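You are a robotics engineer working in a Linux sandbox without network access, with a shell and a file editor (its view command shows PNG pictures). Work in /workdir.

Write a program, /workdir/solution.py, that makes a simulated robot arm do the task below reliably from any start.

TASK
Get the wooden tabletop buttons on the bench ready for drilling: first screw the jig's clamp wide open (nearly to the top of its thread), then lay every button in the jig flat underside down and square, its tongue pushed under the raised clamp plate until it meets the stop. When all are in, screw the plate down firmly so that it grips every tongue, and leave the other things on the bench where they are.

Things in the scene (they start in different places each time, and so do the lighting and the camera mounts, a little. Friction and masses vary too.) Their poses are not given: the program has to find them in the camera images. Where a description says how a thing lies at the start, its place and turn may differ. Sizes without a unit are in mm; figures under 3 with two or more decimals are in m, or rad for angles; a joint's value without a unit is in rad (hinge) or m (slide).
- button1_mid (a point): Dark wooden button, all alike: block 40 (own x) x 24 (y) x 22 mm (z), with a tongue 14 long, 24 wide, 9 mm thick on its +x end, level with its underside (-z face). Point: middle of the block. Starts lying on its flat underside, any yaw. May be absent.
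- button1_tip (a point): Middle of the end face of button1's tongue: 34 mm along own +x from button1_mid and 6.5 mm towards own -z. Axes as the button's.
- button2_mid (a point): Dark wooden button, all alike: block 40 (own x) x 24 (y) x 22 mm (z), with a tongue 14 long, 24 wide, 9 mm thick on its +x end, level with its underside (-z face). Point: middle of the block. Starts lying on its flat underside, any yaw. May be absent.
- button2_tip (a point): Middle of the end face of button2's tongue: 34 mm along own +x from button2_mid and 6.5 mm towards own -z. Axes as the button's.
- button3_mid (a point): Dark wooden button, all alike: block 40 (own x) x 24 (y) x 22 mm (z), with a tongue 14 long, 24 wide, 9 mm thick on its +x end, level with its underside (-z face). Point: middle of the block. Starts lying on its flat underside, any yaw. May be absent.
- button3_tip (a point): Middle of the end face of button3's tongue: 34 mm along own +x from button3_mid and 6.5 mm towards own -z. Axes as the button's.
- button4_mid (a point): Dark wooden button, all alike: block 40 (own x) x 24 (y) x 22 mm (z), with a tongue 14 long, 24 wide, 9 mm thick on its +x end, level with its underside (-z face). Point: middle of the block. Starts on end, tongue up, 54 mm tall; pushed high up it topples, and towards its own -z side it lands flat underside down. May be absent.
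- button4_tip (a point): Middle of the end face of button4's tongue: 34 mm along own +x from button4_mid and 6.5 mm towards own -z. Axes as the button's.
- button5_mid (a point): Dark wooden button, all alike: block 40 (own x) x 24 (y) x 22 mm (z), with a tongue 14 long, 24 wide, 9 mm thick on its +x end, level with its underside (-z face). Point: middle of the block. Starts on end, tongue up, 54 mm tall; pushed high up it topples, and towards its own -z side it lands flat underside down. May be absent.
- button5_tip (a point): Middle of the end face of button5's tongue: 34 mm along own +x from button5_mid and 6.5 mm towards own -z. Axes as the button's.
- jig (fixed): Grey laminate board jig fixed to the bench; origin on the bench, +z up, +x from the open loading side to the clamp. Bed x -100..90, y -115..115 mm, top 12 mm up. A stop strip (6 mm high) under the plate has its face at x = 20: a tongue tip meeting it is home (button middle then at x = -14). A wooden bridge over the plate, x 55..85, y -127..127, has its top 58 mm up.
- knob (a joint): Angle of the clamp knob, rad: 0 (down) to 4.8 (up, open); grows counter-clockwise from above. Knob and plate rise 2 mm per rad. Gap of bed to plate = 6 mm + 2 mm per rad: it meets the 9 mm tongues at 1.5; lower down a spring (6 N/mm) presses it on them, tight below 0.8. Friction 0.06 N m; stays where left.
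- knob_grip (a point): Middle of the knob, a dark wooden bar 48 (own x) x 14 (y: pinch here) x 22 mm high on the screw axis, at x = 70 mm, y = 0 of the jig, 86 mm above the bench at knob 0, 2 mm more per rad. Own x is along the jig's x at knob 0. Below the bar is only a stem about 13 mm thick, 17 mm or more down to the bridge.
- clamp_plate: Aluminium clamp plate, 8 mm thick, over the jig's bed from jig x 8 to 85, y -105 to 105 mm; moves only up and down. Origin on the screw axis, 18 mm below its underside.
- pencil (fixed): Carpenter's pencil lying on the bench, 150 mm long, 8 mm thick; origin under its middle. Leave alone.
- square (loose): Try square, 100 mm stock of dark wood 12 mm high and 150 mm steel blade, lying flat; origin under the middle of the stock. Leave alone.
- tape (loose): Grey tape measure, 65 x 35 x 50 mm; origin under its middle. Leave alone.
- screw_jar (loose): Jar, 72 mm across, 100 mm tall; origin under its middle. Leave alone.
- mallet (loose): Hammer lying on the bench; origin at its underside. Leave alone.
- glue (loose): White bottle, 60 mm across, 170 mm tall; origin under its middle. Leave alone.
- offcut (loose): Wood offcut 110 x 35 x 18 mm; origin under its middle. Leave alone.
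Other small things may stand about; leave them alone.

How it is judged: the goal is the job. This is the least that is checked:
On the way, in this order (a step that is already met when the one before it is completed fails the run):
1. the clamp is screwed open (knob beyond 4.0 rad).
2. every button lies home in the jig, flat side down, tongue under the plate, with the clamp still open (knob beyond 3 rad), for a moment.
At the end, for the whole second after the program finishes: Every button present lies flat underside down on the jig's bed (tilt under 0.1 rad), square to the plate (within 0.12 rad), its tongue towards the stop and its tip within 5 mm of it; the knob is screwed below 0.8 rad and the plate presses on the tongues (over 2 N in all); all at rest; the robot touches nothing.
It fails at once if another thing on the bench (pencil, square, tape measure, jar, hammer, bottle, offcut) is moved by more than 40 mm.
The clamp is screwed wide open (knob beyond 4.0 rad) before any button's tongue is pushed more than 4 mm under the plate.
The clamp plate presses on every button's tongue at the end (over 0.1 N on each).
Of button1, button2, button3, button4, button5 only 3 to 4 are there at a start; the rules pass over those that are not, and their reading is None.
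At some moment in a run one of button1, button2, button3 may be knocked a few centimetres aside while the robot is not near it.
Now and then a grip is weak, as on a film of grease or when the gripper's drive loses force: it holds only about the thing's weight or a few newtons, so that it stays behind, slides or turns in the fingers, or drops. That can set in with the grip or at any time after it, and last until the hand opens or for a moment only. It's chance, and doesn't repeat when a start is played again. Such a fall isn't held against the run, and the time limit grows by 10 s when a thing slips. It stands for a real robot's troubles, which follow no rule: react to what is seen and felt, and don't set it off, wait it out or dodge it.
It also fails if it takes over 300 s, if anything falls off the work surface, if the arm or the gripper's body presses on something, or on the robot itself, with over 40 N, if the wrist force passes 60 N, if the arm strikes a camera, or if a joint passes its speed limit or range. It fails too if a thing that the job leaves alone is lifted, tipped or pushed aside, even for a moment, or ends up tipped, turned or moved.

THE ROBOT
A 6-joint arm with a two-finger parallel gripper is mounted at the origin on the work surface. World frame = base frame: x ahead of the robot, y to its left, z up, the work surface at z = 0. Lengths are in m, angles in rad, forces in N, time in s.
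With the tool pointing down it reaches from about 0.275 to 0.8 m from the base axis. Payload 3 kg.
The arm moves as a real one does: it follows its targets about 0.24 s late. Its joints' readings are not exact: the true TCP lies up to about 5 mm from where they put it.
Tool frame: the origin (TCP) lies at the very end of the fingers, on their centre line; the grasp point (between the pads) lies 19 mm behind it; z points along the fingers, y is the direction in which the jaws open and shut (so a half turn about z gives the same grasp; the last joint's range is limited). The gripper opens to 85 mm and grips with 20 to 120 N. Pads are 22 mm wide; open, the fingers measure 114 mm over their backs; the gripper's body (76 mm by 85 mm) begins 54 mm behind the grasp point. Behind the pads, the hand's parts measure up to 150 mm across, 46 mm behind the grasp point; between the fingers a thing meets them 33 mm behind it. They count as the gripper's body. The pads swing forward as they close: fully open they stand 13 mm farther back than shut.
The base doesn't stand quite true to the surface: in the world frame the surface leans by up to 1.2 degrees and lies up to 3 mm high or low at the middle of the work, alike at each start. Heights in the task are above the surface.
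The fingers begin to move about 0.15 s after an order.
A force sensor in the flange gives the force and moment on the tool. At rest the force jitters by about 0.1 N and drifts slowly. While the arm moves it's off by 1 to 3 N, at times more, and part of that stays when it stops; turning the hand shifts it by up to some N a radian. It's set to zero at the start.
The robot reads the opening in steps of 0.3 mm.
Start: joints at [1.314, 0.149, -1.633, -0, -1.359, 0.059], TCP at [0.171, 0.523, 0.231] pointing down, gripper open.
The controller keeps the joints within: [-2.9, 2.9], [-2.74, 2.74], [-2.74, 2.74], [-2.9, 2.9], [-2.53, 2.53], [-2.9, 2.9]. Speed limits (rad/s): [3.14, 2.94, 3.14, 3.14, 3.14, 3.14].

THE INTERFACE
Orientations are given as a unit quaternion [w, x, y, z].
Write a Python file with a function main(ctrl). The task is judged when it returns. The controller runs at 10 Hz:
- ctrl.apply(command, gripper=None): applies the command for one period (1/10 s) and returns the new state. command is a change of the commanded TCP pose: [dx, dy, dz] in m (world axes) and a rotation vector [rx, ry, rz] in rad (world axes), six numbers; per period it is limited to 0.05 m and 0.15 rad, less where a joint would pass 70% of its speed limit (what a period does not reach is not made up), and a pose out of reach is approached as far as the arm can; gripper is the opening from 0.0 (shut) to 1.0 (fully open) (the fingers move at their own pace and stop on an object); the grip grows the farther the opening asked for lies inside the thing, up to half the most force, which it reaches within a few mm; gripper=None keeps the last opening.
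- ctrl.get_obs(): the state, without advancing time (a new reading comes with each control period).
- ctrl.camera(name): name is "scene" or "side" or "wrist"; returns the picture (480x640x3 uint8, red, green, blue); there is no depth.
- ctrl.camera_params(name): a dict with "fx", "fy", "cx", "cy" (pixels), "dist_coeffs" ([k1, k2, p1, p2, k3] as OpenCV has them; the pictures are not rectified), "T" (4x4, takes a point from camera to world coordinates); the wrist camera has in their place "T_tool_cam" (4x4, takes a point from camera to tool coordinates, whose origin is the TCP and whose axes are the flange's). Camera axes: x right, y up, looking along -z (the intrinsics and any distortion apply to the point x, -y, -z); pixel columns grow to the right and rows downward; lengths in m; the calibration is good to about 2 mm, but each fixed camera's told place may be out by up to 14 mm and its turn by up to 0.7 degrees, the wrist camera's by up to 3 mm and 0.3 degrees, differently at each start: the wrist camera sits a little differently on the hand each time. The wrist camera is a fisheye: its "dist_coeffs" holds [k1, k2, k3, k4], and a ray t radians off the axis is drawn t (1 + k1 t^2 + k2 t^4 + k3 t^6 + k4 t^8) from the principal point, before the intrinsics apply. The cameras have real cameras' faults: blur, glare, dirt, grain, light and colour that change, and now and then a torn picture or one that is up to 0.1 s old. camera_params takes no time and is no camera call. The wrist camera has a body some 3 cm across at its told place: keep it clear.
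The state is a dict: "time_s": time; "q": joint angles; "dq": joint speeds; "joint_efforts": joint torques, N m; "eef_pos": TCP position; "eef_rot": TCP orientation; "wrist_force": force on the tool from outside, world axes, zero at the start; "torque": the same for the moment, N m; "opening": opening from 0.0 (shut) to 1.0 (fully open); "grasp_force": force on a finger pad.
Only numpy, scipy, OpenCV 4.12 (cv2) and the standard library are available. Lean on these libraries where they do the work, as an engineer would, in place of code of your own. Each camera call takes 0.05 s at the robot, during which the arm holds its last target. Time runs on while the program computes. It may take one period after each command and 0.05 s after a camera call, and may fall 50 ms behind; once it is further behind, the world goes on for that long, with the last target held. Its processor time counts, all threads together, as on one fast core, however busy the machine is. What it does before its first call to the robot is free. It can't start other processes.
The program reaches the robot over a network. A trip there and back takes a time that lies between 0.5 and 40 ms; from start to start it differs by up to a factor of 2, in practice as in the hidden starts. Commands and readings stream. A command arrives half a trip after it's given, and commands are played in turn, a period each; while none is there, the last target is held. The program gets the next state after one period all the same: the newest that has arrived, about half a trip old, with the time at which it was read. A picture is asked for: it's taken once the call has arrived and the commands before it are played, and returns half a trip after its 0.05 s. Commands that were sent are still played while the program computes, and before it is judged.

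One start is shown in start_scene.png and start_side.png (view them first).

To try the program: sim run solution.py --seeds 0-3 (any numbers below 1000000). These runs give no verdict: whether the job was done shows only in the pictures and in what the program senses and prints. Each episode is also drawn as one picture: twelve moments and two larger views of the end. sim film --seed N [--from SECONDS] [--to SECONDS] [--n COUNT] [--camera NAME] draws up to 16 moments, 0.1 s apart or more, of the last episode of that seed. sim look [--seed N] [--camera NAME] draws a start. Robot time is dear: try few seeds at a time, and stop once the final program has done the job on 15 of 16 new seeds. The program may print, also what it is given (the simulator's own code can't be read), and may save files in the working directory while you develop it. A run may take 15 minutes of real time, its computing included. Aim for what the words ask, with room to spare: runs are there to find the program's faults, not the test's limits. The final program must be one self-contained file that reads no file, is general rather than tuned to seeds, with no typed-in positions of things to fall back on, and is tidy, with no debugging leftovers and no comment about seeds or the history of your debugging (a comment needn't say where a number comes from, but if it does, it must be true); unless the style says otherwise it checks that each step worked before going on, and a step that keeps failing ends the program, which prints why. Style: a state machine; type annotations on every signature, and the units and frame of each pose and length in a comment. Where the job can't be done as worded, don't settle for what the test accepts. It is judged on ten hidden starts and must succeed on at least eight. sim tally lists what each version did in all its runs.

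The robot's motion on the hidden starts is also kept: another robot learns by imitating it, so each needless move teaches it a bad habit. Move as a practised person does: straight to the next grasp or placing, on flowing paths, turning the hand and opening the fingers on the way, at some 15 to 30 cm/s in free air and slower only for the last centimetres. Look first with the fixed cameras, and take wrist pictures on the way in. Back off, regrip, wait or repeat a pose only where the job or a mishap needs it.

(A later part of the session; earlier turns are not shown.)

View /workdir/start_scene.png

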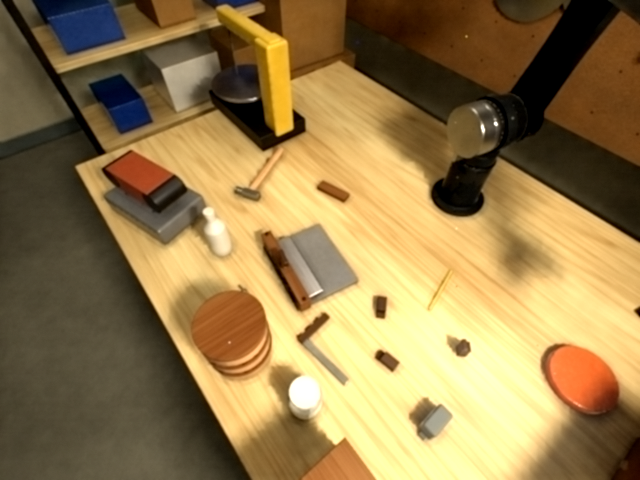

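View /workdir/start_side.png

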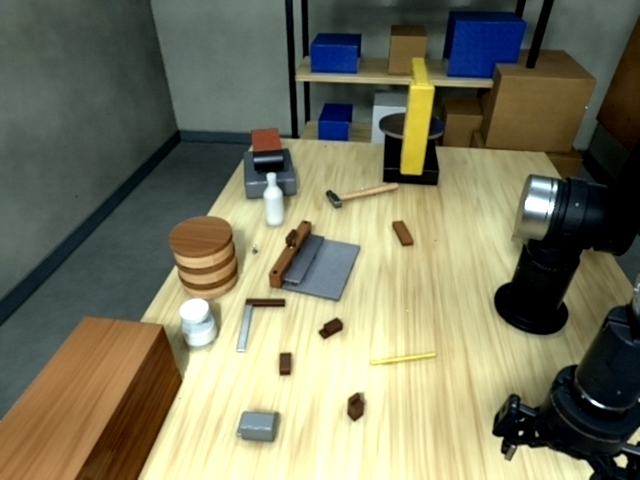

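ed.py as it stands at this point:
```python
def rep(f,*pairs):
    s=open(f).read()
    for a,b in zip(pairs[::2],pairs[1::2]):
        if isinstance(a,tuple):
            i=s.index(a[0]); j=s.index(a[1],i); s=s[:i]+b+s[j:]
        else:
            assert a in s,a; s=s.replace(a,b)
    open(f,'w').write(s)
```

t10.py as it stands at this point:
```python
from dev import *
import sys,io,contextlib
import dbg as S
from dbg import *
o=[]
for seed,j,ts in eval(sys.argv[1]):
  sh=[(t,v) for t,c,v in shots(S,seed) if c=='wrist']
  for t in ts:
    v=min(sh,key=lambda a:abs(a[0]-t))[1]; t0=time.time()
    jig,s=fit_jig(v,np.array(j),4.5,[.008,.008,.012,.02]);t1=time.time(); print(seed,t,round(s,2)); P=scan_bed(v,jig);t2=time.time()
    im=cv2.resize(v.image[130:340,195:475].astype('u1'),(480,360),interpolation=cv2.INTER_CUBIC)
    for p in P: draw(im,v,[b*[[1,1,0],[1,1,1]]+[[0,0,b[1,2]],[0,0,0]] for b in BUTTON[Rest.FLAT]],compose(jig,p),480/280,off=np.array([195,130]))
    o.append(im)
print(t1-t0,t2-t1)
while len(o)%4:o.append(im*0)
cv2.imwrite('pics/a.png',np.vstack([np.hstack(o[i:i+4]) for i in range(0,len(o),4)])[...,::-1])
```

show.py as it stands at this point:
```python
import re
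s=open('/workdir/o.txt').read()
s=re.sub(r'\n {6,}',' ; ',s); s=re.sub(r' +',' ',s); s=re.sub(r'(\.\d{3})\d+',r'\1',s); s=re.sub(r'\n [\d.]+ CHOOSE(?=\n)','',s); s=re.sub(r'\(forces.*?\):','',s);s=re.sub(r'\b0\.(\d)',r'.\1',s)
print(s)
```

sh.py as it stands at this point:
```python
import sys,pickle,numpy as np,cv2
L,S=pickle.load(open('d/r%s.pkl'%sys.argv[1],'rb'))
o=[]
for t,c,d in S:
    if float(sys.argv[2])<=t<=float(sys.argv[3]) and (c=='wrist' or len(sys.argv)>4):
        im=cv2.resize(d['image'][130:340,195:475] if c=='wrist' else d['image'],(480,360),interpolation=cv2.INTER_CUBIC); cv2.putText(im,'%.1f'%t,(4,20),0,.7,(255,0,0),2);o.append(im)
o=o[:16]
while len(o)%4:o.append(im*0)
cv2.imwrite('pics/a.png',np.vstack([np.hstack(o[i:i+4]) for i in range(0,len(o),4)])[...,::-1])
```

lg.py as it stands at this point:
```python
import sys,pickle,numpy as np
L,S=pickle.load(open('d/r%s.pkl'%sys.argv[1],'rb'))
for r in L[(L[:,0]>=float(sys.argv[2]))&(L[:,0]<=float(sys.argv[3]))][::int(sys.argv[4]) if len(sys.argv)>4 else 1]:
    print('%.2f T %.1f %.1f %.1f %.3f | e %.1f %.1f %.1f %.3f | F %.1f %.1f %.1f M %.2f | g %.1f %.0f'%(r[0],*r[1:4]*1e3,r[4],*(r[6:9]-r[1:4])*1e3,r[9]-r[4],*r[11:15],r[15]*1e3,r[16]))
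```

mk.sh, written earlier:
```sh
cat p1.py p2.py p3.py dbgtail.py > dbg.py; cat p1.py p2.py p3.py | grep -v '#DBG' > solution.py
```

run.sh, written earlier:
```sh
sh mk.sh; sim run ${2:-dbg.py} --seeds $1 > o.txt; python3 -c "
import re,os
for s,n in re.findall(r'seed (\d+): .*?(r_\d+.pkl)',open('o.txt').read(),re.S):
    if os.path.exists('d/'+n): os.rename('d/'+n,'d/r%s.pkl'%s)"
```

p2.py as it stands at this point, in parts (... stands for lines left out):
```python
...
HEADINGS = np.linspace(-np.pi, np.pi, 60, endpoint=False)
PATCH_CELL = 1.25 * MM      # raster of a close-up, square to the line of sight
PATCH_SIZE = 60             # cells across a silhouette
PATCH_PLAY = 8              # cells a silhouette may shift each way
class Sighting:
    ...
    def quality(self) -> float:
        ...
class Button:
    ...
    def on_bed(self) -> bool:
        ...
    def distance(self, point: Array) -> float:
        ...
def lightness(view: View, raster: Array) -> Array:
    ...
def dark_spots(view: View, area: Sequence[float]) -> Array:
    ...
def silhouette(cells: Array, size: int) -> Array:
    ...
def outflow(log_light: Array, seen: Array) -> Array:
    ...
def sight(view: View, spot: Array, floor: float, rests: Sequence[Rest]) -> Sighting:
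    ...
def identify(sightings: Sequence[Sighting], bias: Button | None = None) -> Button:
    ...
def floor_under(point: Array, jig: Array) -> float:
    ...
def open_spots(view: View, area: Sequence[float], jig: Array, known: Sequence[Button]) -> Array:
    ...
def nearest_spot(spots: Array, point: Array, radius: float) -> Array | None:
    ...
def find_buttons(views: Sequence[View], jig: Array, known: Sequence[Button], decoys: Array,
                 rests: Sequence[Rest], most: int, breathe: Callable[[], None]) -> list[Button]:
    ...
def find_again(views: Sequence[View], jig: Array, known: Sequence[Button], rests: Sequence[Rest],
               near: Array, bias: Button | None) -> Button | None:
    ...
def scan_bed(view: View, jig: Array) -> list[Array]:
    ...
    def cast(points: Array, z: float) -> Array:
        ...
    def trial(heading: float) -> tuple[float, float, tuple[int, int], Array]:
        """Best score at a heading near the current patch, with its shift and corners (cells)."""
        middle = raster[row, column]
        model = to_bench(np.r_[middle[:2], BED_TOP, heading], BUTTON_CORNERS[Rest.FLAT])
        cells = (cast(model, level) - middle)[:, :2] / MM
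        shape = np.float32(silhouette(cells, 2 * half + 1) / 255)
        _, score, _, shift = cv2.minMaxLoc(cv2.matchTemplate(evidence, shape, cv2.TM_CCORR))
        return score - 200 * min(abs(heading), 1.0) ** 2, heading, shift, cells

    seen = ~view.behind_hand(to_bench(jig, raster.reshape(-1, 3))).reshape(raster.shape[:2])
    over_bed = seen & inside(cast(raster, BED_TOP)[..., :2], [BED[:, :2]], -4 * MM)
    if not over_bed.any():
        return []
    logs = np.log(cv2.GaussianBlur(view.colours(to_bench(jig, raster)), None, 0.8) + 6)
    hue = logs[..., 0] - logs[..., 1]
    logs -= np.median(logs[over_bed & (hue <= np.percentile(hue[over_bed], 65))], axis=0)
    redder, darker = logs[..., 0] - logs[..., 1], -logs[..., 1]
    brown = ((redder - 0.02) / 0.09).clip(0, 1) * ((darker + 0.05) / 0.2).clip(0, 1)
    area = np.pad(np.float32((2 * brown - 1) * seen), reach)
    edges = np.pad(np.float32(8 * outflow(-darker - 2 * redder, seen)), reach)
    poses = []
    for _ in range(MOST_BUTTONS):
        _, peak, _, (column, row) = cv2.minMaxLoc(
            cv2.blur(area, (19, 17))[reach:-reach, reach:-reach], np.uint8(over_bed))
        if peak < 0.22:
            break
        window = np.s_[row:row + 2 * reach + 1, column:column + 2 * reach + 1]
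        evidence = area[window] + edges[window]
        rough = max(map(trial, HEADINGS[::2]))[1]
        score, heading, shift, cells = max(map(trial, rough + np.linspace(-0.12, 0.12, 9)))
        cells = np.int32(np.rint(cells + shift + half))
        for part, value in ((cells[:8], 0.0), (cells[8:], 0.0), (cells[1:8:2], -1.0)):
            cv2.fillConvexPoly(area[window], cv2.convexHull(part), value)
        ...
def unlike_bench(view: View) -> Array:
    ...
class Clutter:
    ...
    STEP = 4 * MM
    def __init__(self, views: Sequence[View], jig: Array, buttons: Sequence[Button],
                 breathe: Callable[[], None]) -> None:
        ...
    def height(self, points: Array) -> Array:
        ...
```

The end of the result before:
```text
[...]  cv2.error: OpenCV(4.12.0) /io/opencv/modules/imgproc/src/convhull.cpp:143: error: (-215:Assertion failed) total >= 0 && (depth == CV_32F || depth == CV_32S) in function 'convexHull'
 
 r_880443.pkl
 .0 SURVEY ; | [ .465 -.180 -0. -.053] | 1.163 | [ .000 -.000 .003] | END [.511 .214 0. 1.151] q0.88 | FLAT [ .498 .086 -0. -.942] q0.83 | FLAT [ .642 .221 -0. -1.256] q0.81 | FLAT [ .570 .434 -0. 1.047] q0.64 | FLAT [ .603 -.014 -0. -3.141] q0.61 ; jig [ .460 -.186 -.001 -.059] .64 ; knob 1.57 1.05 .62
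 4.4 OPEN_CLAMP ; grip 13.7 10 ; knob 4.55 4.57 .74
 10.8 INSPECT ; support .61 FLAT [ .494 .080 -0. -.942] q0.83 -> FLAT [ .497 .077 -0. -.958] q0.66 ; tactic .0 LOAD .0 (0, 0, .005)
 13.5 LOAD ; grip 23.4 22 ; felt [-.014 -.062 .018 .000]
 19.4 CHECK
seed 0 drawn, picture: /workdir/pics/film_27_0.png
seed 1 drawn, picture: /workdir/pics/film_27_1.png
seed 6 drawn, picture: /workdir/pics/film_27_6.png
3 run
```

```bash
cd /workdir; python3 - <<'E'
from ed import rep
rep('p2.py',"cv2.convexHull(part), value)","cv2.convexHull(part.copy()), value)")
E
sh mk.sh; wc -l p?.py; OMP_NUM_THREADS=1 python3 t10.py "[('0a',[.569,-.091,0,-.217],[36.3,64.4,100]),('1a',[.57,-.2236,0,.193],[31.4,67.2,70,84.3])]" && sh run.sh 0,1,6 && python3 show.py
```

```text
  365 p1.py
  309 p2.py
  252 p3.py
  620 p4.py
 1546 total
0a 36.3 0.57
    scan 1.0 1733 [-0.02  -0.081  0.   ]
0a 64.4 0.57
    scan 1.0 1481 [-0.014 -0.028  0.   ]
    scan 0.41 377 [-0.053  -0.076  -0.3889]
0a 100 0.58
    scan 1.0 1607 [-0.014 -0.082  0.   ]
    scan 1.0 1504 [-0.014 -0.028  0.   ]
    scan 1.0 1435 [-0.014  0.026  0.   ]
    scan 1.0 1374 [-0.014  0.08   0.   ]
1a 31.4 0.68
    scan 1.0 1325 [-0.014 -0.081  0.   ]
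    scan 1.0 1607 [-0.02  -0.029  0.   ]
1a 67.2 0.69
    scan 1.0 2012 [-0.028 -0.045 -0.09 ]
    scan 1.0 1519 [-0.014  0.028  0.03 ]
    scan 0.89 726 [-0.03   -0.02   -0.1494]
1a 70 0.66
    scan 1.0 1960 [-0.027 -0.044 -0.12 ]
    scan 1.0 1234 [-0.016  -0.022  -0.1494]
    scan 0.99 1315 [-0.014  0.028  0.03 ]
1a 84.3 0.7
    scan 1.0 1435 [-0.014 -0.081  0.03 ]
    scan 0.99 1457 [-0.024 -0.037  0.03 ]
    scan 0.71 680 [-0.015 -0.012  0.03 ]
    scan 0.58 813 [-0.014  0.028  0.03 ]
0.051499128341674805 0.2374265193939209
seed 0: ran (59.59 s, 1.48 s of it while the program computed)
 peaks  {'wrist_N': 25.19, 'joint_speed': .45}
 printed:
 r_876924.pkl
 .0 SURVEY ; | [ .557 -.080 -0. -.205] | 1.239 | [ .002 -.000 .001] | FLAT [ .460 .349 -0. 2.722] q0.89 | END [.425 .273 0. .314] q0.87 | END [ .55 .118 0. -.628] q0.87 | FLAT [ .620 .235 -0. 1.256] q0.87 | FLAT [ .613 .415 -0. 2.199] q0.60 ; jig [ .569 -.091 -.000 -.217] .59 ; knob 1.57 1.36 .73
 4.3 OPEN_CLAMP ; grip 13.7 12 ; knob 4.55 4.57 .73
 10.4 INSPECT ; support .71 FLAT [ .632 .224 -0. 1.256] q0.87 -> FLAT [.633 .231 0. 1.199] q0.77 ; tactic .0 LOAD .0 (0, 0, .005)
 12.7 LOAD ; grip 23.4 22 ; felt [-.015 -.077 .019 -.000]
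 18.9 CHECK ; scan 1.0 1575 [-.014 -.078 .03 ]
 18.9 INSPECT ; support .69 END [.437 .262 0. .314] q0.87 -> END [ .434 .272 -0. .299] q0.78 ; tactic .0 TOPPLE .0 (-.022, 0, .046)
 21.4 TOPPLE
 22.6 INSPECT ; support .72 FLAT [ .463 .282 -0. .299] q0.78 -> FLAT [.463 .281 0. .295] q0.76 ; tactic .0 LOAD .0 (0, 0, .005)
 23.3 LOAD ; grip 23.4 22 ; scan 1.0 1584 [-.014 -.079 0. ] ; felt [-.014 -.025 .018 .000]
 30.1 CHECK ; scan 1.0 1589 [-.014 -.079 0. ] ; scan 1.0 1567 [-.014 -.027 0. ]
 30.1 INSPECT ; support .7 FLAT [ .472 .338 -0. 2.722] q0.89 -> FLAT [.471 .349 0. 2.717] q0.79 ; tactic .0 LOAD .0 (0, 0, .005)
 33.3 LOAD ; grip 23.4 22 ; scan 1.0 1690 [-.015 -.079 -.03 ] ; scan 1.0 1970 [-.014 -.026 -.03 ] ; felt [-.014 .026 .018 0. ]
 40.6 CHECK ; scan 1.0 2022 [-.014 -.078 0. ] ; scan 1.0 1688 [-.013 -.027 -.03 ] ; scan 1.0 1619 [-.014 .025 0. ]
 40.6 INSPECT ; support .72 END [ .561 .107 0. -.628] q0.87 -> END [ .560 .112 -0. -.636] q0.78 ; tactic 5.0 TOPPLE .0 (-.022, 0, .046)
 42.3 TOPPLE
 43.6 INSPECT ; support .75 FLAT [ .585 .093 -0. -.636] q0.78 -> FLAT [ .584 .093 0. -.632] q0.80 ; tactic 2.0 LOAD .0 (0, 0, .005)
 44.3 LOAD ; grip 23.4 22 ; scan 1.0 2413 [-.014 -.078 0. ] ; scan 1.0 1757 [-.014 -.027 0. ] ; scan 1.0 1812 [-.014 .025 0. ] ; felt [-.014 .078 .018 .000]
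 50.0 CHECK ; scan 1.0 2251 [-.015 -.079 0. ] ; scan 1.0 2116 [-.014 -.027 0. ] ; scan 1.0 1688 [-.013 .025 -.03 ] ; scan 1.0 1609 [-.014 .077 0. ]
 50.1 CHOOSE ; 
 50.5 CLOSE_CLAMP ; grip 13.7 12 ; knob .4 .38 .75 ; scan 1.0 1596 [-.015 -.079 0. ] ; scan 1.0 1514 [-.014 -.027 0. ] ; scan 1.0 1473 [-.014 .026 0. ] ; scan 1.0 1319 [-.014 .077 0. ]
 Done: all buttons lie home and the clamp is tight.
seed 1: ran (84.09 s, 2.9 s of it while the program computed)
 peaks  {'wrist_N': 25.12, 'joint_speed': .41}
 printed:
 r_883035.pkl
 .0 SURVEY ; | [ .572 -.213 -0. .192 ] | 1.552 | [.001 .002 .001] | FLAT [ .453 .285 -0. -.942] q0.90 | END [ .523 .329 0. -2.932] q0.89 | FLAT [ .606 .014 -0. 1.151] q0.88 | END [ .541 .174 0. -3.036] q0.84 | FLAT [ .241 -.201 -0. -1.047] q0.69 ; jig [ .569 -.223 -.000 .192] .73 ; knob 1.57 1.67 .67
 4.6 OPEN_CLAMP ; grip 13.7 10 ; knob 4.55 4.57 .71
 10.5 INSPECT ; support .72 FLAT [ .603 .003 -0. 1.151] q0.88 -> FLAT [ .606 .004 -0. 1.129 ] q0.84 ; tactic .0 LOAD .0 (0, 0, .005)
 12.3 LOAD ; grip 23.4 22 ; felt [-.013 -.077 .018 -.000]
 18.6 CHECK ; scan 1.0 1468 [-.014 -.078 0. ]
 18.7 INSPECT ; support .54 END [ .538 .164 0. -3.036] q0.84 -> END [ .539 .166 -0. -3.05 ] q0.64 ; tactic .0 TOPPLE .0 (-.022, 0, .046)
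 22.0 TOPPLE
 23.1 INSPECT ; support .74 FLAT [ .508 .164 -0. -3.05 ] q0.64 -> FLAT [ .510 .165 -0. -3.084] q0.82 ; tactic .0 LOAD .0 (0, 0, .005)
 23.9 LOAD ; grip 23.4 22 ; scan 1.0 1350 [-.014 -.078 0. ] ; felt [-.015 -.026 .018 -.000]
 31.1 CHECK ; scan 1.0 1440 [-.013 -.078 0. ] ; scan 1.0 1436 [-.014 -.026 0. ]
 31.2 INSPECT ; support .73 FLAT [ .450 .274 -0. -.942] q0.90 -> FLAT [ .451 .280 -0. -.887] q0.80 ; tactic .0 LOAD .0 (0, 0, .005)
 34.3 LOAD ; grip 23.4 22 ; scan 1.0 1371 [-.014 -.078 0. ] ; scan .99 1273 [-.014 -.026 0. ] ; felt [-.015 .026 .018 -.000]
 41.4 CHECK ; scan 1.0 1507 [-.014 -.078 0. ] ; scan 1.0 1176 [-.013 -.026 .03 ] ; scan 1.0 1367 [-.014 .026 0. ]
 41.4 INSPECT ; support .58 END [ .520 .318 0. -2.932] q0.89 -> END [ .521 .324 -0. -2.907] q0.67 ; tactic .0 TOPPLE .0 (-.022, 0, .046)
 44.8 TOPPLE
 46.0 INSPECT ; support .74 FLAT [ .491 .317 -0. -2.907] q0.67 -> FLAT [ .493 .318 -0. -2.913] q0.84 ; tactic .0 LOAD .0 (0, 0, .005)
 46.7 LOAD ; grip 23.4 22 ; scan 1.0 2462 [-.026 -.043 -.119] ; scan 1.0 1245 [-.014 .027 .06 ] ; scan .4 290 None ; scan 1.0 2211 [-.026 -.043 -.149] ; scan 1.0 1282 [-.013 .025 -.03 ] ; scan .64 378 [-.014 -.026 -.09 ] ; felt [-.015 .078 .018 -.000]
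 55.7 CHECK ; scan 1.0 2326 [-.027 -.042 -.119] ; scan 1.0 1148 [-.013 .026 .03 ] ; scan 1.0 1461 [-.014 .078 0. ] ; scan .49 526 [-.018 -.02 -.179]
 55.8 INSPECT ; scan 1.0 1779 [-.027 -.044 -.09 ] ; scan 1.0 1029 [-.016 -.021 -.12 ] ; scan .97 1179 [-.014 .027 0. ] ; scan .91 1014 [-.014 .079 .03 ] ; FLAT [ .556 -.246 .012 .013] q0.00 -> FLAT [ .558 -.247 .012 .072] q0.00 ; tactic 6.0 RESEAT .120 (np.float64(-.004), np.float64(-.011), .011)
 57.0 RESEAT ; grip 48.2 30
 59.7 CHECK ; scan 1.0 1768 [-.027 -.042 -.09 ] ; scan 1.0 1194 [-.016 -.02 -.06 ] ; scan .9 1147 [-.015 .028 .03 ] ; scan .89 1120 [-.014 .079 .03 ]
 59.7 INSPECT ; scan 1.0 1849 [-.027 -.042 -.149] ; scan .99 1195 [-.017 -.02 -.089] ; scan .97 1175 [-.014 .079 -.03 ] ; scan .9 1035 [-.015 .027 0. ] ; FLAT [ .551 -.270 .012 .102] q0.00 -> FLAT [ .551 -.270 .012 .043] q0.00 ; tactic 1.0 RESEAT .0 (-.024, 0, .011)
 60.8 RESEAT ; grip 23.6 6
 65.9 CHECK ; scan 1.0 1685 [-.015 -.077 0. ] ; scan .97 1389 [-.014 .078 .06 ] ; scan .93 1367 [-.016 -.017 -.149] ; scan .84 925 [-.014 .027 .03 ] ; scan 1.0 1630 [-.015 -.077 -.03 ] ; scan .99 1286 [-.014 .078 .06 ] ; scan .93 1255 [-.016 -.017 -.149] ; scan .9 988 [-.014 .027 .03 ]
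 A loaded button does not lie home.
 66.3 INSPECT ; scan 1.0 1375 [-.015 -.078 -.03 ] ; scan 1.0 1443 [-.016 -.019 -.149] ; scan .91 1089 [-.014 .079 0. ] ; scan .9 959 [-.015 .029 .03 ] ; FLAT [ .557 -.243 .012 .043] q0.00 -> FLAT [ .557 -.245 .012 .043] q0.00 ; tactic 1.0 RESEAT .0 (.0, 0, .011)
 67.5 RESEAT ; grip 23.6 8
 71.7 CHECK ; scan 1.0 1511 [-.015 -.078 -.03 ] ; scan 1.0 1530 [-.017 -.021 .03 ] ; scan .97 1161 [-.015 .028 .03 ] ; scan .79 1120 [-.014 .079 .03 ] ; scan 1.0 1498 [-.015 -.079 -.09 ] ; scan 1.0 1467 [-.017 -.021 0. ] ; scan .96 1055 [-.014 .028 0. ] ; scan .87 1058 [-.014 .079 .03 ]
 A loaded button does not lie home.
 72.0 INSPECT ; scan 1.0 1379 [-.016 -.079 -.06 ] ; scan 1.0 1327 [-.016 -.021 0. ] ; scan .97 1126 [-.015 .028 .03 ] ; scan .86 1004 [-.015 .079 .03 ] ; FLAT [ .557 -.247 .012 .192] q0.00 -> FLAT [ .558 -.247 .012 .192] q0.00
 73.2 INSPECT ; scan 1.0 1560 [-.015 -.077 .03 ] ; scan .98 1072 [-.014 .078 0. ] ; scan .79 1142 [-.017 -.019 .03 ] ; scan .69 665 [-.014 .027 .03 ] ; FLAT [ .570 -.304 .012 .102] q0.00 -> FLAT [ .569 -.302 .012 .222] q0.00
 74.3 CHOOSE ; 
 74.9 CLOSE_CLAMP ; grip 13.7 13 ; knob .37 .39 .7 ; scan 1.0 1373 [-.015 -.078 -.03 ] ; scan 1.0 1203 [-.014 .026 -.03 ] ; scan 1.0 1358 [-.016 -.021 0. ] ; scan 1.0 1283 [-.014 .078 .03 ]
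 Done: all buttons lie home and the clamp is tight.
seed 6: ran (107.03 s, 3.04 s of it while the program computed)
 peaks  {'wrist_N': 19.2, 'joint_speed': .53}
 printed:
 r_880443.pkl
 .0 SURVEY ; | [ .465 -.180 -0. -.053] | 1.163 | [ .000 -.000 .003] | END [.511 .214 0. 1.151] q0.88 | FLAT [ .498 .086 -0. -.942] q0.83 | FLAT [ .642 .221 -0. -1.256] q0.81 | FLAT [ .570 .434 -0. 1.047] q0.64 | FLAT [ .603 -.014 -0. -3.141] q0.61 ; jig [ .460 -.186 -.001 -.059] .65 ; knob 1.57 1.09 .62
 4.4 OPEN_CLAMP ; grip 13.7 13 ; knob 4.55 4.53 .74
 10.7 INSPECT ; support .61 FLAT [ .494 .080 -0. -.942] q0.83 -> FLAT [ .497 .077 -0. -.968] q0.63 ; tactic .0 LOAD .0 (0, 0, .005)
 13.5 LOAD ; grip 23.4 22 ; felt [-.014 -.062 .018 .000]
 19.4 CHECK ; scan 1.0 1477 [-.014 -.062 0. ]
 19.5 INSPECT ; surprise None ; support .55 END [.507 .208 0. 1.151] q0.88 -> END [ .507 .207 -0. 1.189] q0.77 ; tactic .0 TOPPLE .0 (-.022, 0, .046)
 22.1 TOPPLE
 23.6 INSPECT ; support .61 FLAT [ .519 .236 -0. 1.189] q0.77 -> FLAT [ .520 .234 -0. 1.155] q0.62 ; tactic .0 LOAD .0 (0, 0, .005)
 24.3 LOAD ; grip 23.4 22 ; scan 1.0 1280 [-.016 -.028 -.478] ; felt [-.013 .062 .018 .000]
 31.8 CHECK ; scan 1.0 1684 [-.017 -.028 -.388] ; scan .99 1524 [-.014 .062 0. ]
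 31.8 INSPECT ; scan 1.0 1413 [-.013 .062 0. ] ; scan .98 1282 [-.017 -.028 -.418] ; FLAT [ .442 -.213 .012 -.448] q0.00 -> FLAT [ .442 -.213 .012 -.478] q0.00 ; tactic 1.0 RESEAT .0 (.0, 0, .011)
 33.1 RESEAT ; grip 23.6 8
 37.9 CHECK ; scan 1.0 1486 [-.015 .063 -.03 ] ; scan .82 1175 [-.014 0. -.03 ]
 37.9 INSPECT ; surprise None ; surprise None ; support .58 FLAT [ .638 .215 -0. -1.256] q0.81 -> FLAT [ .643 .210 0. -1.302] q0.80 ; tactic 12.310 STAGE 1.570 (0, 0, .012)
 41.1 STAGE ; grip 39.3 18 ; scan 1.0 1472 [-.01 .001 0. ] ; scan 1.0 1370 [-.013 .065 .09 ]
 49.6 INSPECT ; scan 1.0 1407 [-.066 -.062 0. ] ; scan .84 540 [-.014 .062 0. ] ; scan .79 860 [-.013 .001 .03 ] ; FLAT [ .393 -.244 .012 -.059] q0.80 -> FLAT [ .391 -.244 .012 -.059] q0.00 ; tactic .0 NUDGE .0 (-.031, 0, .008)
 51.7 NUDGE ; felt [-.044 -.061 .020 .000]
 56.4 CHECK ; scan 1.0 1083 [-.014 .063 -.03 ] ; scan .8 811 [-.014 -.061 -.06 ] ; scan .62 484 [-.014 .001 .03 ]
 56.5 CHOOSE ; | FLAT [ .391 -.392 -0. 1.570] q0.68 | FLAT [ .316 -.318 -0. .314] q0.53 | FLAT [ .160 .563 -0. -1.989] q0.25
 57.6 CLOSE_CLAMP ; grip 13.7 11 ; knob .37 .74 .66 ; scan 1.0 1481 [-.014 .062 0. ] ; scan 1.0 1353 [-.014 .002 0. ] ; scan .75 1100 [-.014 -.06 0. ]
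 64.6 CLOSE_CLAMP ; grip 13.7 14 ; knob .37 .7 .65 ; scan 1.0 1424 [-.01 -.058 .03 ] ; scan .65 500 [-.012 .063 -.03 ] ; scan .39 301 None ; scan 1.0 1379 [-.012 -.059 .03 ] ; scan .74 502 [-.017 .063 -.03 ] ; scan .42 347 None
 71.5 CLOSE_CLAMP ; grip 14.0 20 ; knob .37 .74 .69 ; scan 1.0 1307 [-.012 -.059 .03 ] ; scan .68 466 [-.016 .063 -.03 ] ; scan .44 329 None
 75.7 CLOSE_CLAMP ; grip 13.7 13 ; knob .37 .7 .61 ; scan 1.0 1486 [-.01 -.056 .03 ] ; scan .66 515 [-.017 .064 -.03 ] ; scan .41 367 [-.024 -.001 .179] ; scan 1.0 1492 [-.01 -.057 .03 ] ; scan .69 472 [-.02 .063 -.03 ] ; scan .43 329 None
 A loaded button does not lie home.
 80.0 OPEN_CLAMP ; grip 14.0 20 ; knob 4.55 4.53 .74
 88.6 INSPECT ; scan 1.0 1589 [-.014 .062 0. ] ; scan 1.0 1488 [-.014 -.06 .03 ] ; scan .51 833 [-.014 .003 .03 ] ; FLAT [ .447 -.243 .012 -.029] q0.00 -> FLAT [ .443 -.245 .012 -.029] q0.00
 90.7 CHOOSE ; | END [ .435 -.336 0. 1.675] q0.69 | FLAT [ .254 -.497 -0. 1.885 ] q0.59 | FLAT [ .335 -.428 -0. -2.408] q0.53 | END [ .436 -.377 0. .628] q0.49
 91.9 CLOSE_CLAMP ; grip 13.7 11 ; knob .37 .78 .67 ; scan 1.0 1519 [-.014 .062 0. ] ; scan .99 1394 [-.014 .001 .03 ] ; scan .72 1028 [-.014 -.06 0. ]
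 98.8 CLOSE_CLAMP ; grip 13.7 10 ; knob .37 .7 .72 ; scan 1.0 1446 [-.012 -.06 0. ] ; scan .72 481 [-.018 .063 -.03 ] ; scan .43 351 [-.01 0. -.03]
 Stopped: step CLOSE_CLAMP keeps failing.
seed 0 drawn, picture: /workdir/pics/film_30_0.png
seed 1 drawn, picture: /workdir/pics/film_30_1.png
seed 6 drawn, picture: /workdir/pics/film_30_6.png
3 run
```

```bash
cd /workdir; cp d/r6.pkl d/r6a.pkl; cp d/r1.pkl d/r1b.pkl; python3 sh.py 6 20 76; python3 lg.py 6 62 64.5 2
```

View /workdir/pics/a.png

```text
62.03 T 530.6 -191.0 81.0 -1.706 | e 0.5 -0.1 1.5 0.321 | F -5.1 -18.6 5.2 M 0.38 | g 13.7 11
62.23 T 530.6 -191.0 80.5 -1.976 | e 0.4 -0.1 1.4 0.321 | F -5.4 -18.2 5.0 M 0.39 | g 13.7 11
62.43 T 530.6 -191.0 79.9 -2.245 | e 0.4 -0.1 1.5 0.321 | F -7.1 -17.9 5.3 M 0.36 | g 13.7 11
62.63 T 530.6 -191.0 79.4 -2.515 | e 0.4 -0.0 1.5 0.321 | F -7.1 -16.3 5.2 M 0.39 | g 13.7 12
62.83 T 530.6 -191.0 78.9 -2.762 | e 0.4 -0.0 1.4 0.299 | F -6.9 -14.5 5.3 M 0.40 | g 13.7 14
63.03 T 530.6 -191.0 78.7 -2.851 | e 0.5 0.0 1.2 0.157 | F -7.5 -12.9 4.9 M 0.43 | g 13.7 15
63.23 T 530.6 -191.0 78.7 -2.851 | e 0.6 -0.0 1.0 0.040 | F -7.3 -11.8 4.6 M 0.41 | g 13.7 15
63.43 T 530.6 -191.0 78.7 -2.851 | e 0.6 0.1 0.9 0.009 | F -7.6 -11.9 4.1 M 0.43 | g 13.7 15
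63.63 T 530.6 -191.0 78.7 -2.851 | e 0.1 0.7 0.1 0.002 | F -5.1 -3.9 0.8 M 0.10 | g 33.2 0
63.83 T 530.6 -191.0 90.1 -2.851 | e 0.0 0.8 -11.3 0.000 | F -5.0 -4.0 0.5 M 0.11 | g 36.0 0
64.03 T 530.6 -191.0 118.6 -2.851 | e -4.4 2.1 -35.7 -0.000 | F -5.2 -4.1 -1.6 M 0.10 | g 36.0 0
64.23 T 530.6 -191.0 130.0 -2.851 | e -0.7 0.8 -18.7 -0.001 | F -4.8 -5.0 0.4 M 0.10 | g 36.0 0
64.43 T 530.6 -191.0 130.0 -2.851 | e 0.2 0.4 -3.4 -0.001 | F -4.9 -4.0 -0.5 M 0.10 | g 36.0 0
```

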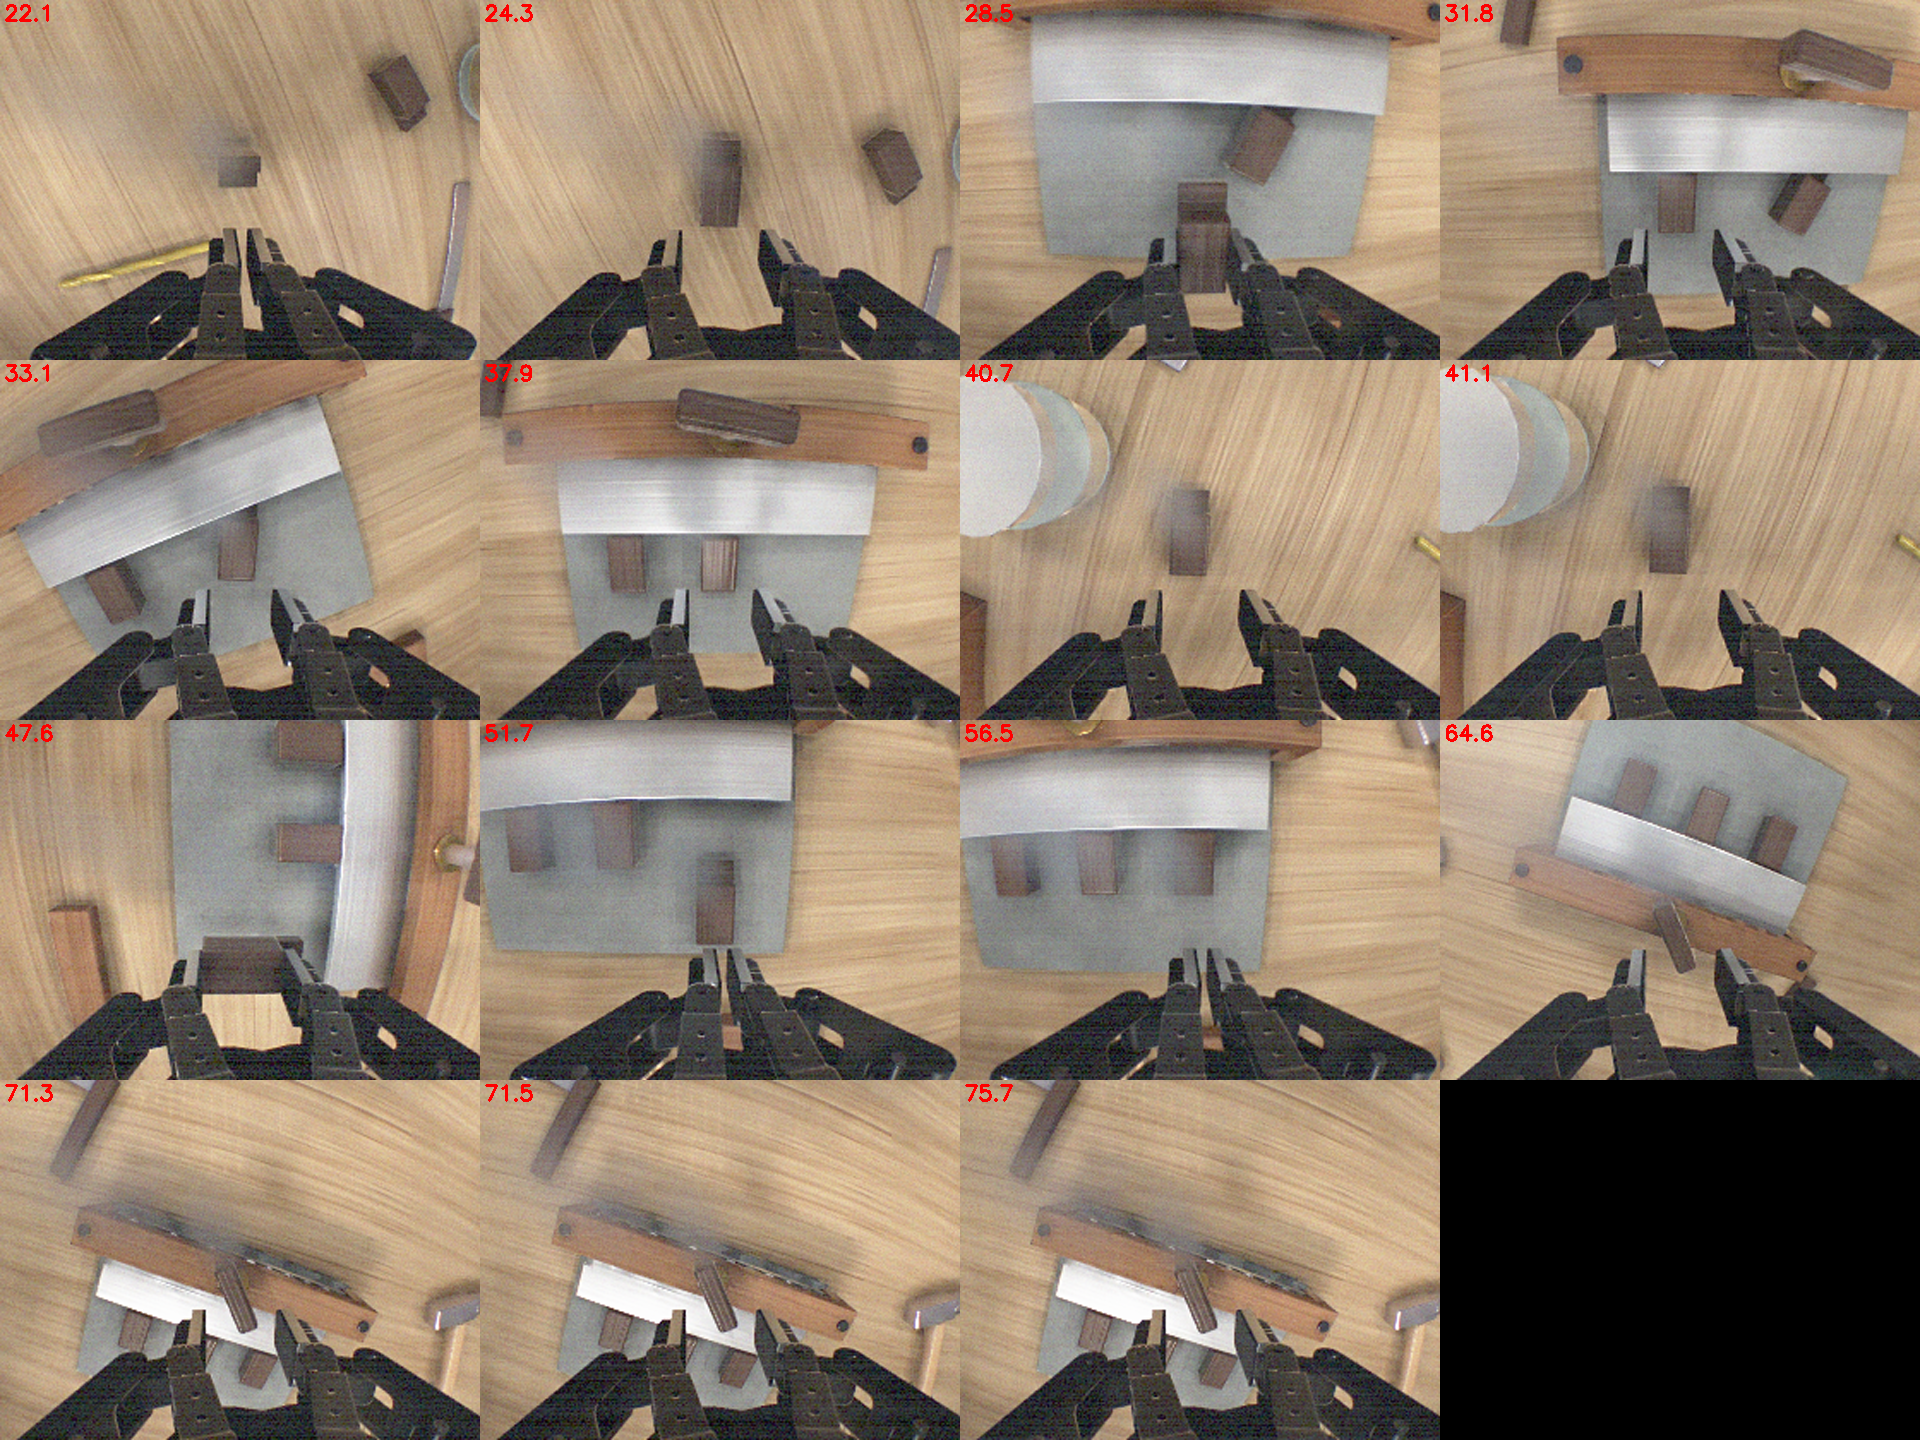

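```bash
cd /workdir; python3 lg.py 6 57.5 62 3; echo; python3 lg.py 6 72.6 75.3; echo; python3 lg.py 0 52 59 5;  sim film --seed 6 --from 63.1 --to 64.2 --n 12 --camera wrist
```

```text
57.53 T 437.6 -227.8 130.0 0.381 | e -27.2 -14.7 1.5 -0.272 | F 1.5 -3.6 1.6 M 0.11 | g 36.0 0
57.83 T 474.8 -213.1 130.0 0.759 | e -30.1 -16.5 6.3 -0.305 | F 1.5 -1.6 -0.7 M 0.06 | g 36.0 0
58.13 T 512.0 -198.3 130.0 1.137 | e -30.2 -16.9 6.9 -0.308 | F 0.5 -1.2 0.9 M 0.02 | g 36.0 0
58.43 T 530.6 -191.0 106.0 1.326 | e -15.0 -10.6 27.1 -0.153 | F 0.7 -0.2 0.0 M 0.01 | g 36.0 0
58.73 T 530.6 -191.0 87.7 1.326 | e -1.2 -4.6 19.6 -0.022 | F -0.7 -0.8 0.7 M -0.02 | g 36.0 0
59.03 T 530.6 -191.0 87.1 1.326 | e 1.1 -0.6 4.1 -0.003 | F -0.3 0.2 0.2 M 0.01 | g 36.0 0
59.33 T 530.6 -191.0 87.1 1.326 | e 0.4 0.3 1.2 -0.000 | F -0.3 0.3 0.1 M 0.00 | g 31.2 0
59.63 T 530.6 -191.0 87.1 1.326 | e 0.2 0.5 0.8 0.000 | F -2.5 0.6 4.4 M 0.04 | g 13.7 11
59.93 T 530.6 -191.0 86.7 1.124 | e 0.2 0.4 1.2 0.167 | F -0.9 0.4 1.2 M 0.10 | g 13.7 11
60.23 T 530.6 -191.0 85.8 0.719 | e 0.3 0.4 1.5 0.305 | F 0.1 -0.7 1.2 M 0.08 | g 13.7 11
60.53 T 530.6 -191.0 85.0 0.315 | e 0.6 0.3 1.5 0.321 | F 0.7 -3.1 3.1 M 0.13 | g 13.7 12
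60.83 T 530.6 -191.0 84.2 -0.089 | e 0.7 0.2 1.5 0.322 | F 1.8 -7.7 2.6 M 0.21 | g 13.7 12
61.13 T 530.6 -191.0 83.4 -0.493 | e 0.8 0.1 1.5 0.321 | F 1.5 -11.6 4.3 M 0.26 | g 13.7 12
61.43 T 530.6 -191.0 82.6 -0.898 | e 0.8 0.0 1.6 0.321 | F -2.1 -16.3 3.7 M 0.30 | g 13.7 12
61.73 T 530.6 -191.0 81.8 -1.302 | e 0.6 -0.0 1.5 0.321 | F -3.8 -18.7 5.2 M 0.34 | g 13.7 11

72.68 T 530.6 -191.0 82.1 0.640 | e 1.7 -0.2 22.2 -0.003 | F 1.1 -0.8 0.6 M 0.06 | g 36.0 0
72.78 T 530.6 -191.0 80.1 0.640 | e 0.5 0.2 13.4 -0.001 | F 1.4 -1.3 -0.2 M 0.06 | g 36.0 0
72.88 T 530.6 -191.0 79.4 0.640 | e 0.3 0.4 7.4 -0.001 | F 1.1 -0.8 -0.6 M 0.05 | g 36.0 0
72.98 T 530.6 -191.0 79.4 0.640 | e 0.2 0.5 3.9 -0.000 | F 1.4 -0.7 0.3 M 0.05 | g 36.0 0
73.08 T 530.6 -191.0 79.4 0.640 | e 0.3 0.4 2.2 -0.000 | F 1.4 -0.8 0.5 M 0.05 | g 36.0 0
73.18 T 530.6 -191.0 79.4 0.640 | e 0.3 0.4 1.4 0.000 | F 1.7 -0.5 0.5 M 0.06 | g 31.2 0
73.28 T 530.6 -191.0 79.4 0.640 | e 0.3 0.5 1.1 0.000 | F 1.3 -0.9 0.4 M 0.05 | g 16.5 0
73.38 T 530.6 -191.0 79.4 0.640 | e 0.8 0.2 1.1 0.001 | F -1.5 -7.4 6.1 M 0.26 | g 14.0 20
73.48 T 530.6 -191.0 79.4 0.640 | e 0.7 0.1 1.1 0.001 | F -1.2 -7.4 5.9 M 0.26 | g 14.0 20
73.58 T 530.6 -191.0 79.4 0.620 | e 0.8 0.2 1.1 0.020 | F -1.2 -7.2 6.2 M 0.26 | g 14.0 20
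73.68 T 530.6 -191.0 79.2 0.562 | e 0.8 0.2 1.3 0.075 | F -1.1 -7.4 6.0 M 0.28 | g 14.0 20
73.78 T 530.6 -191.0 79.0 0.465 | e 0.7 0.2 1.4 0.147 | F 0.1 -7.5 3.3 M 0.30 | g 14.0 20
73.88 T 530.6 -191.0 78.9 0.368 | e 0.7 0.2 1.6 0.193 | F 1.2 -7.8 -0.8 M 0.32 | g 14.0 21
73.98 T 530.6 -191.0 78.7 0.310 | e 0.8 0.2 1.6 0.178 | F 0.9 -9.4 -2.9 M 0.35 | g 14.0 22
74.08 T 530.6 -191.0 78.7 0.290 | e 0.8 0.2 1.4 0.124 | F 2.1 -8.6 1.7 M 0.38 | g 14.0 22
74.18 T 530.6 -191.0 78.7 0.290 | e 0.9 0.1 1.3 0.068 | F 0.2 -8.5 2.0 M 0.38 | g 14.0 22
74.28 T 530.6 -191.0 78.7 0.290 | e 0.9 0.1 1.2 0.035 | F 0.9 -9.3 0.6 M 0.40 | g 14.0 22
74.38 T 530.6 -191.0 78.7 0.290 | e 0.9 0.1 1.2 0.019 | F 1.5 -9.3 0.1 M 0.40 | g 14.0 22
74.48 T 530.6 -191.0 78.7 0.290 | e 0.9 0.1 1.2 0.011 | F 1.6 -8.9 0.3 M 0.38 | g 14.0 22
74.58 T 530.6 -191.0 78.7 0.290 | e 0.8 0.4 1.1 0.006 | F 2.3 -0.6 0.9 M 0.07 | g 18.5 0
74.68 T 530.6 -191.0 78.7 0.290 | e 0.3 0.5 0.6 0.003 | F 1.9 -2.4 0.4 M 0.11 | g 33.2 0
74.78 T 530.6 -191.0 81.6 0.290 | e 0.2 0.5 -2.4 0.002 | F 1.9 -2.8 0.3 M 0.10 | g 36.0 0
74.88 T 530.6 -191.0 90.1 0.290 | e 0.1 0.5 -10.9 0.001 | F 1.9 -3.1 0.3 M 0.10 | g 36.0 0
74.98 T 530.6 -191.0 104.4 0.290 | e -0.5 0.7 -25.2 0.001 | F 2.7 -2.8 0.7 M 0.11 | g 36.0 0
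75.08 T 530.6 -191.0 118.6 0.290 | e -4.5 1.8 -35.7 0.000 | F 1.5 -1.9 -0.2 M 0.10 | g 36.0 0
75.18 T 530.6 -191.0 127.2 0.290 | e -3.5 1.4 -31.2 0.000 | F 2.0 -2.3 -1.1 M 0.09 | g 36.0 0
75.28 T 530.6 -191.0 130.0 0.290 | e -0.9 0.5 -18.8 -0.000 | F 1.1 -3.1 -0.4 M 0.08 | g 36.0 0

52.09 T 637.6 -106.5 89.8 1.210 | e -2.2 8.0 27.1 -0.030 | F -0.4 0.2 -0.5 M 0.00 | g 36.0 0
52.59 T 637.6 -106.5 87.1 1.210 | e 0.8 0.5 2.7 -0.000 | F 0.4 -0.0 -0.2 M -0.01 | g 36.0 0
53.09 T 637.6 -106.5 87.1 1.210 | e -0.4 0.4 0.7 -0.000 | F -13.4 2.8 15.6 M -0.13 | g 13.7 12
53.59 T 637.6 -106.5 86.2 0.752 | e -0.5 0.4 1.3 0.277 | F -7.6 1.2 4.1 M 0.06 | g 13.7 10
54.09 T 637.6 -106.5 84.9 0.098 | e -0.6 0.4 1.5 0.314 | F -0.0 -2.4 2.5 M 0.04 | g 13.7 10
54.59 T 637.6 -106.5 83.6 -0.556 | e -0.7 0.5 1.4 0.314 | F 0.6 -6.6 6.2 M -0.00 | g 13.7 11
55.09 T 637.6 -106.5 82.3 -1.210 | e -0.7 0.5 1.4 0.313 | F -1.9 -10.4 3.0 M -0.02 | g 13.7 10
55.59 T 637.6 -106.5 81.0 -1.864 | e -0.6 0.4 1.4 0.313 | F -4.5 -12.6 1.8 M -0.02 | g 13.7 10
56.09 T 637.6 -106.5 79.7 -2.518 | e -0.6 0.4 1.4 0.313 | F -8.6 -13.0 1.5 M 0.00 | g 13.7 10
56.59 T 637.6 -106.5 78.8 -2.975 | e -0.6 0.5 1.1 0.154 | F -9.3 -9.4 2.8 M 0.02 | g 13.7 10
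57.09 T 637.6 -106.5 78.8 -2.975 | e -0.3 0.5 0.6 0.005 | F -7.4 -7.1 0.7 M -0.07 | g 18.5 0
57.59 T 637.6 -106.5 118.6 -2.975 | e -4.4 0.9 -36.5 -0.001 | F -7.6 -7.7 -1.9 M -0.05 | g 36.0 0
58.09 T 637.6 -106.5 130.0 -2.975 | e -0.1 0.1 -1.7 -0.001 | F -6.9 -7.0 -0.3 M -0.07 | g 36.0 0
picture: /workdir/pics/part_0_6.png
```

View /workdir/pics/part_0_6.png

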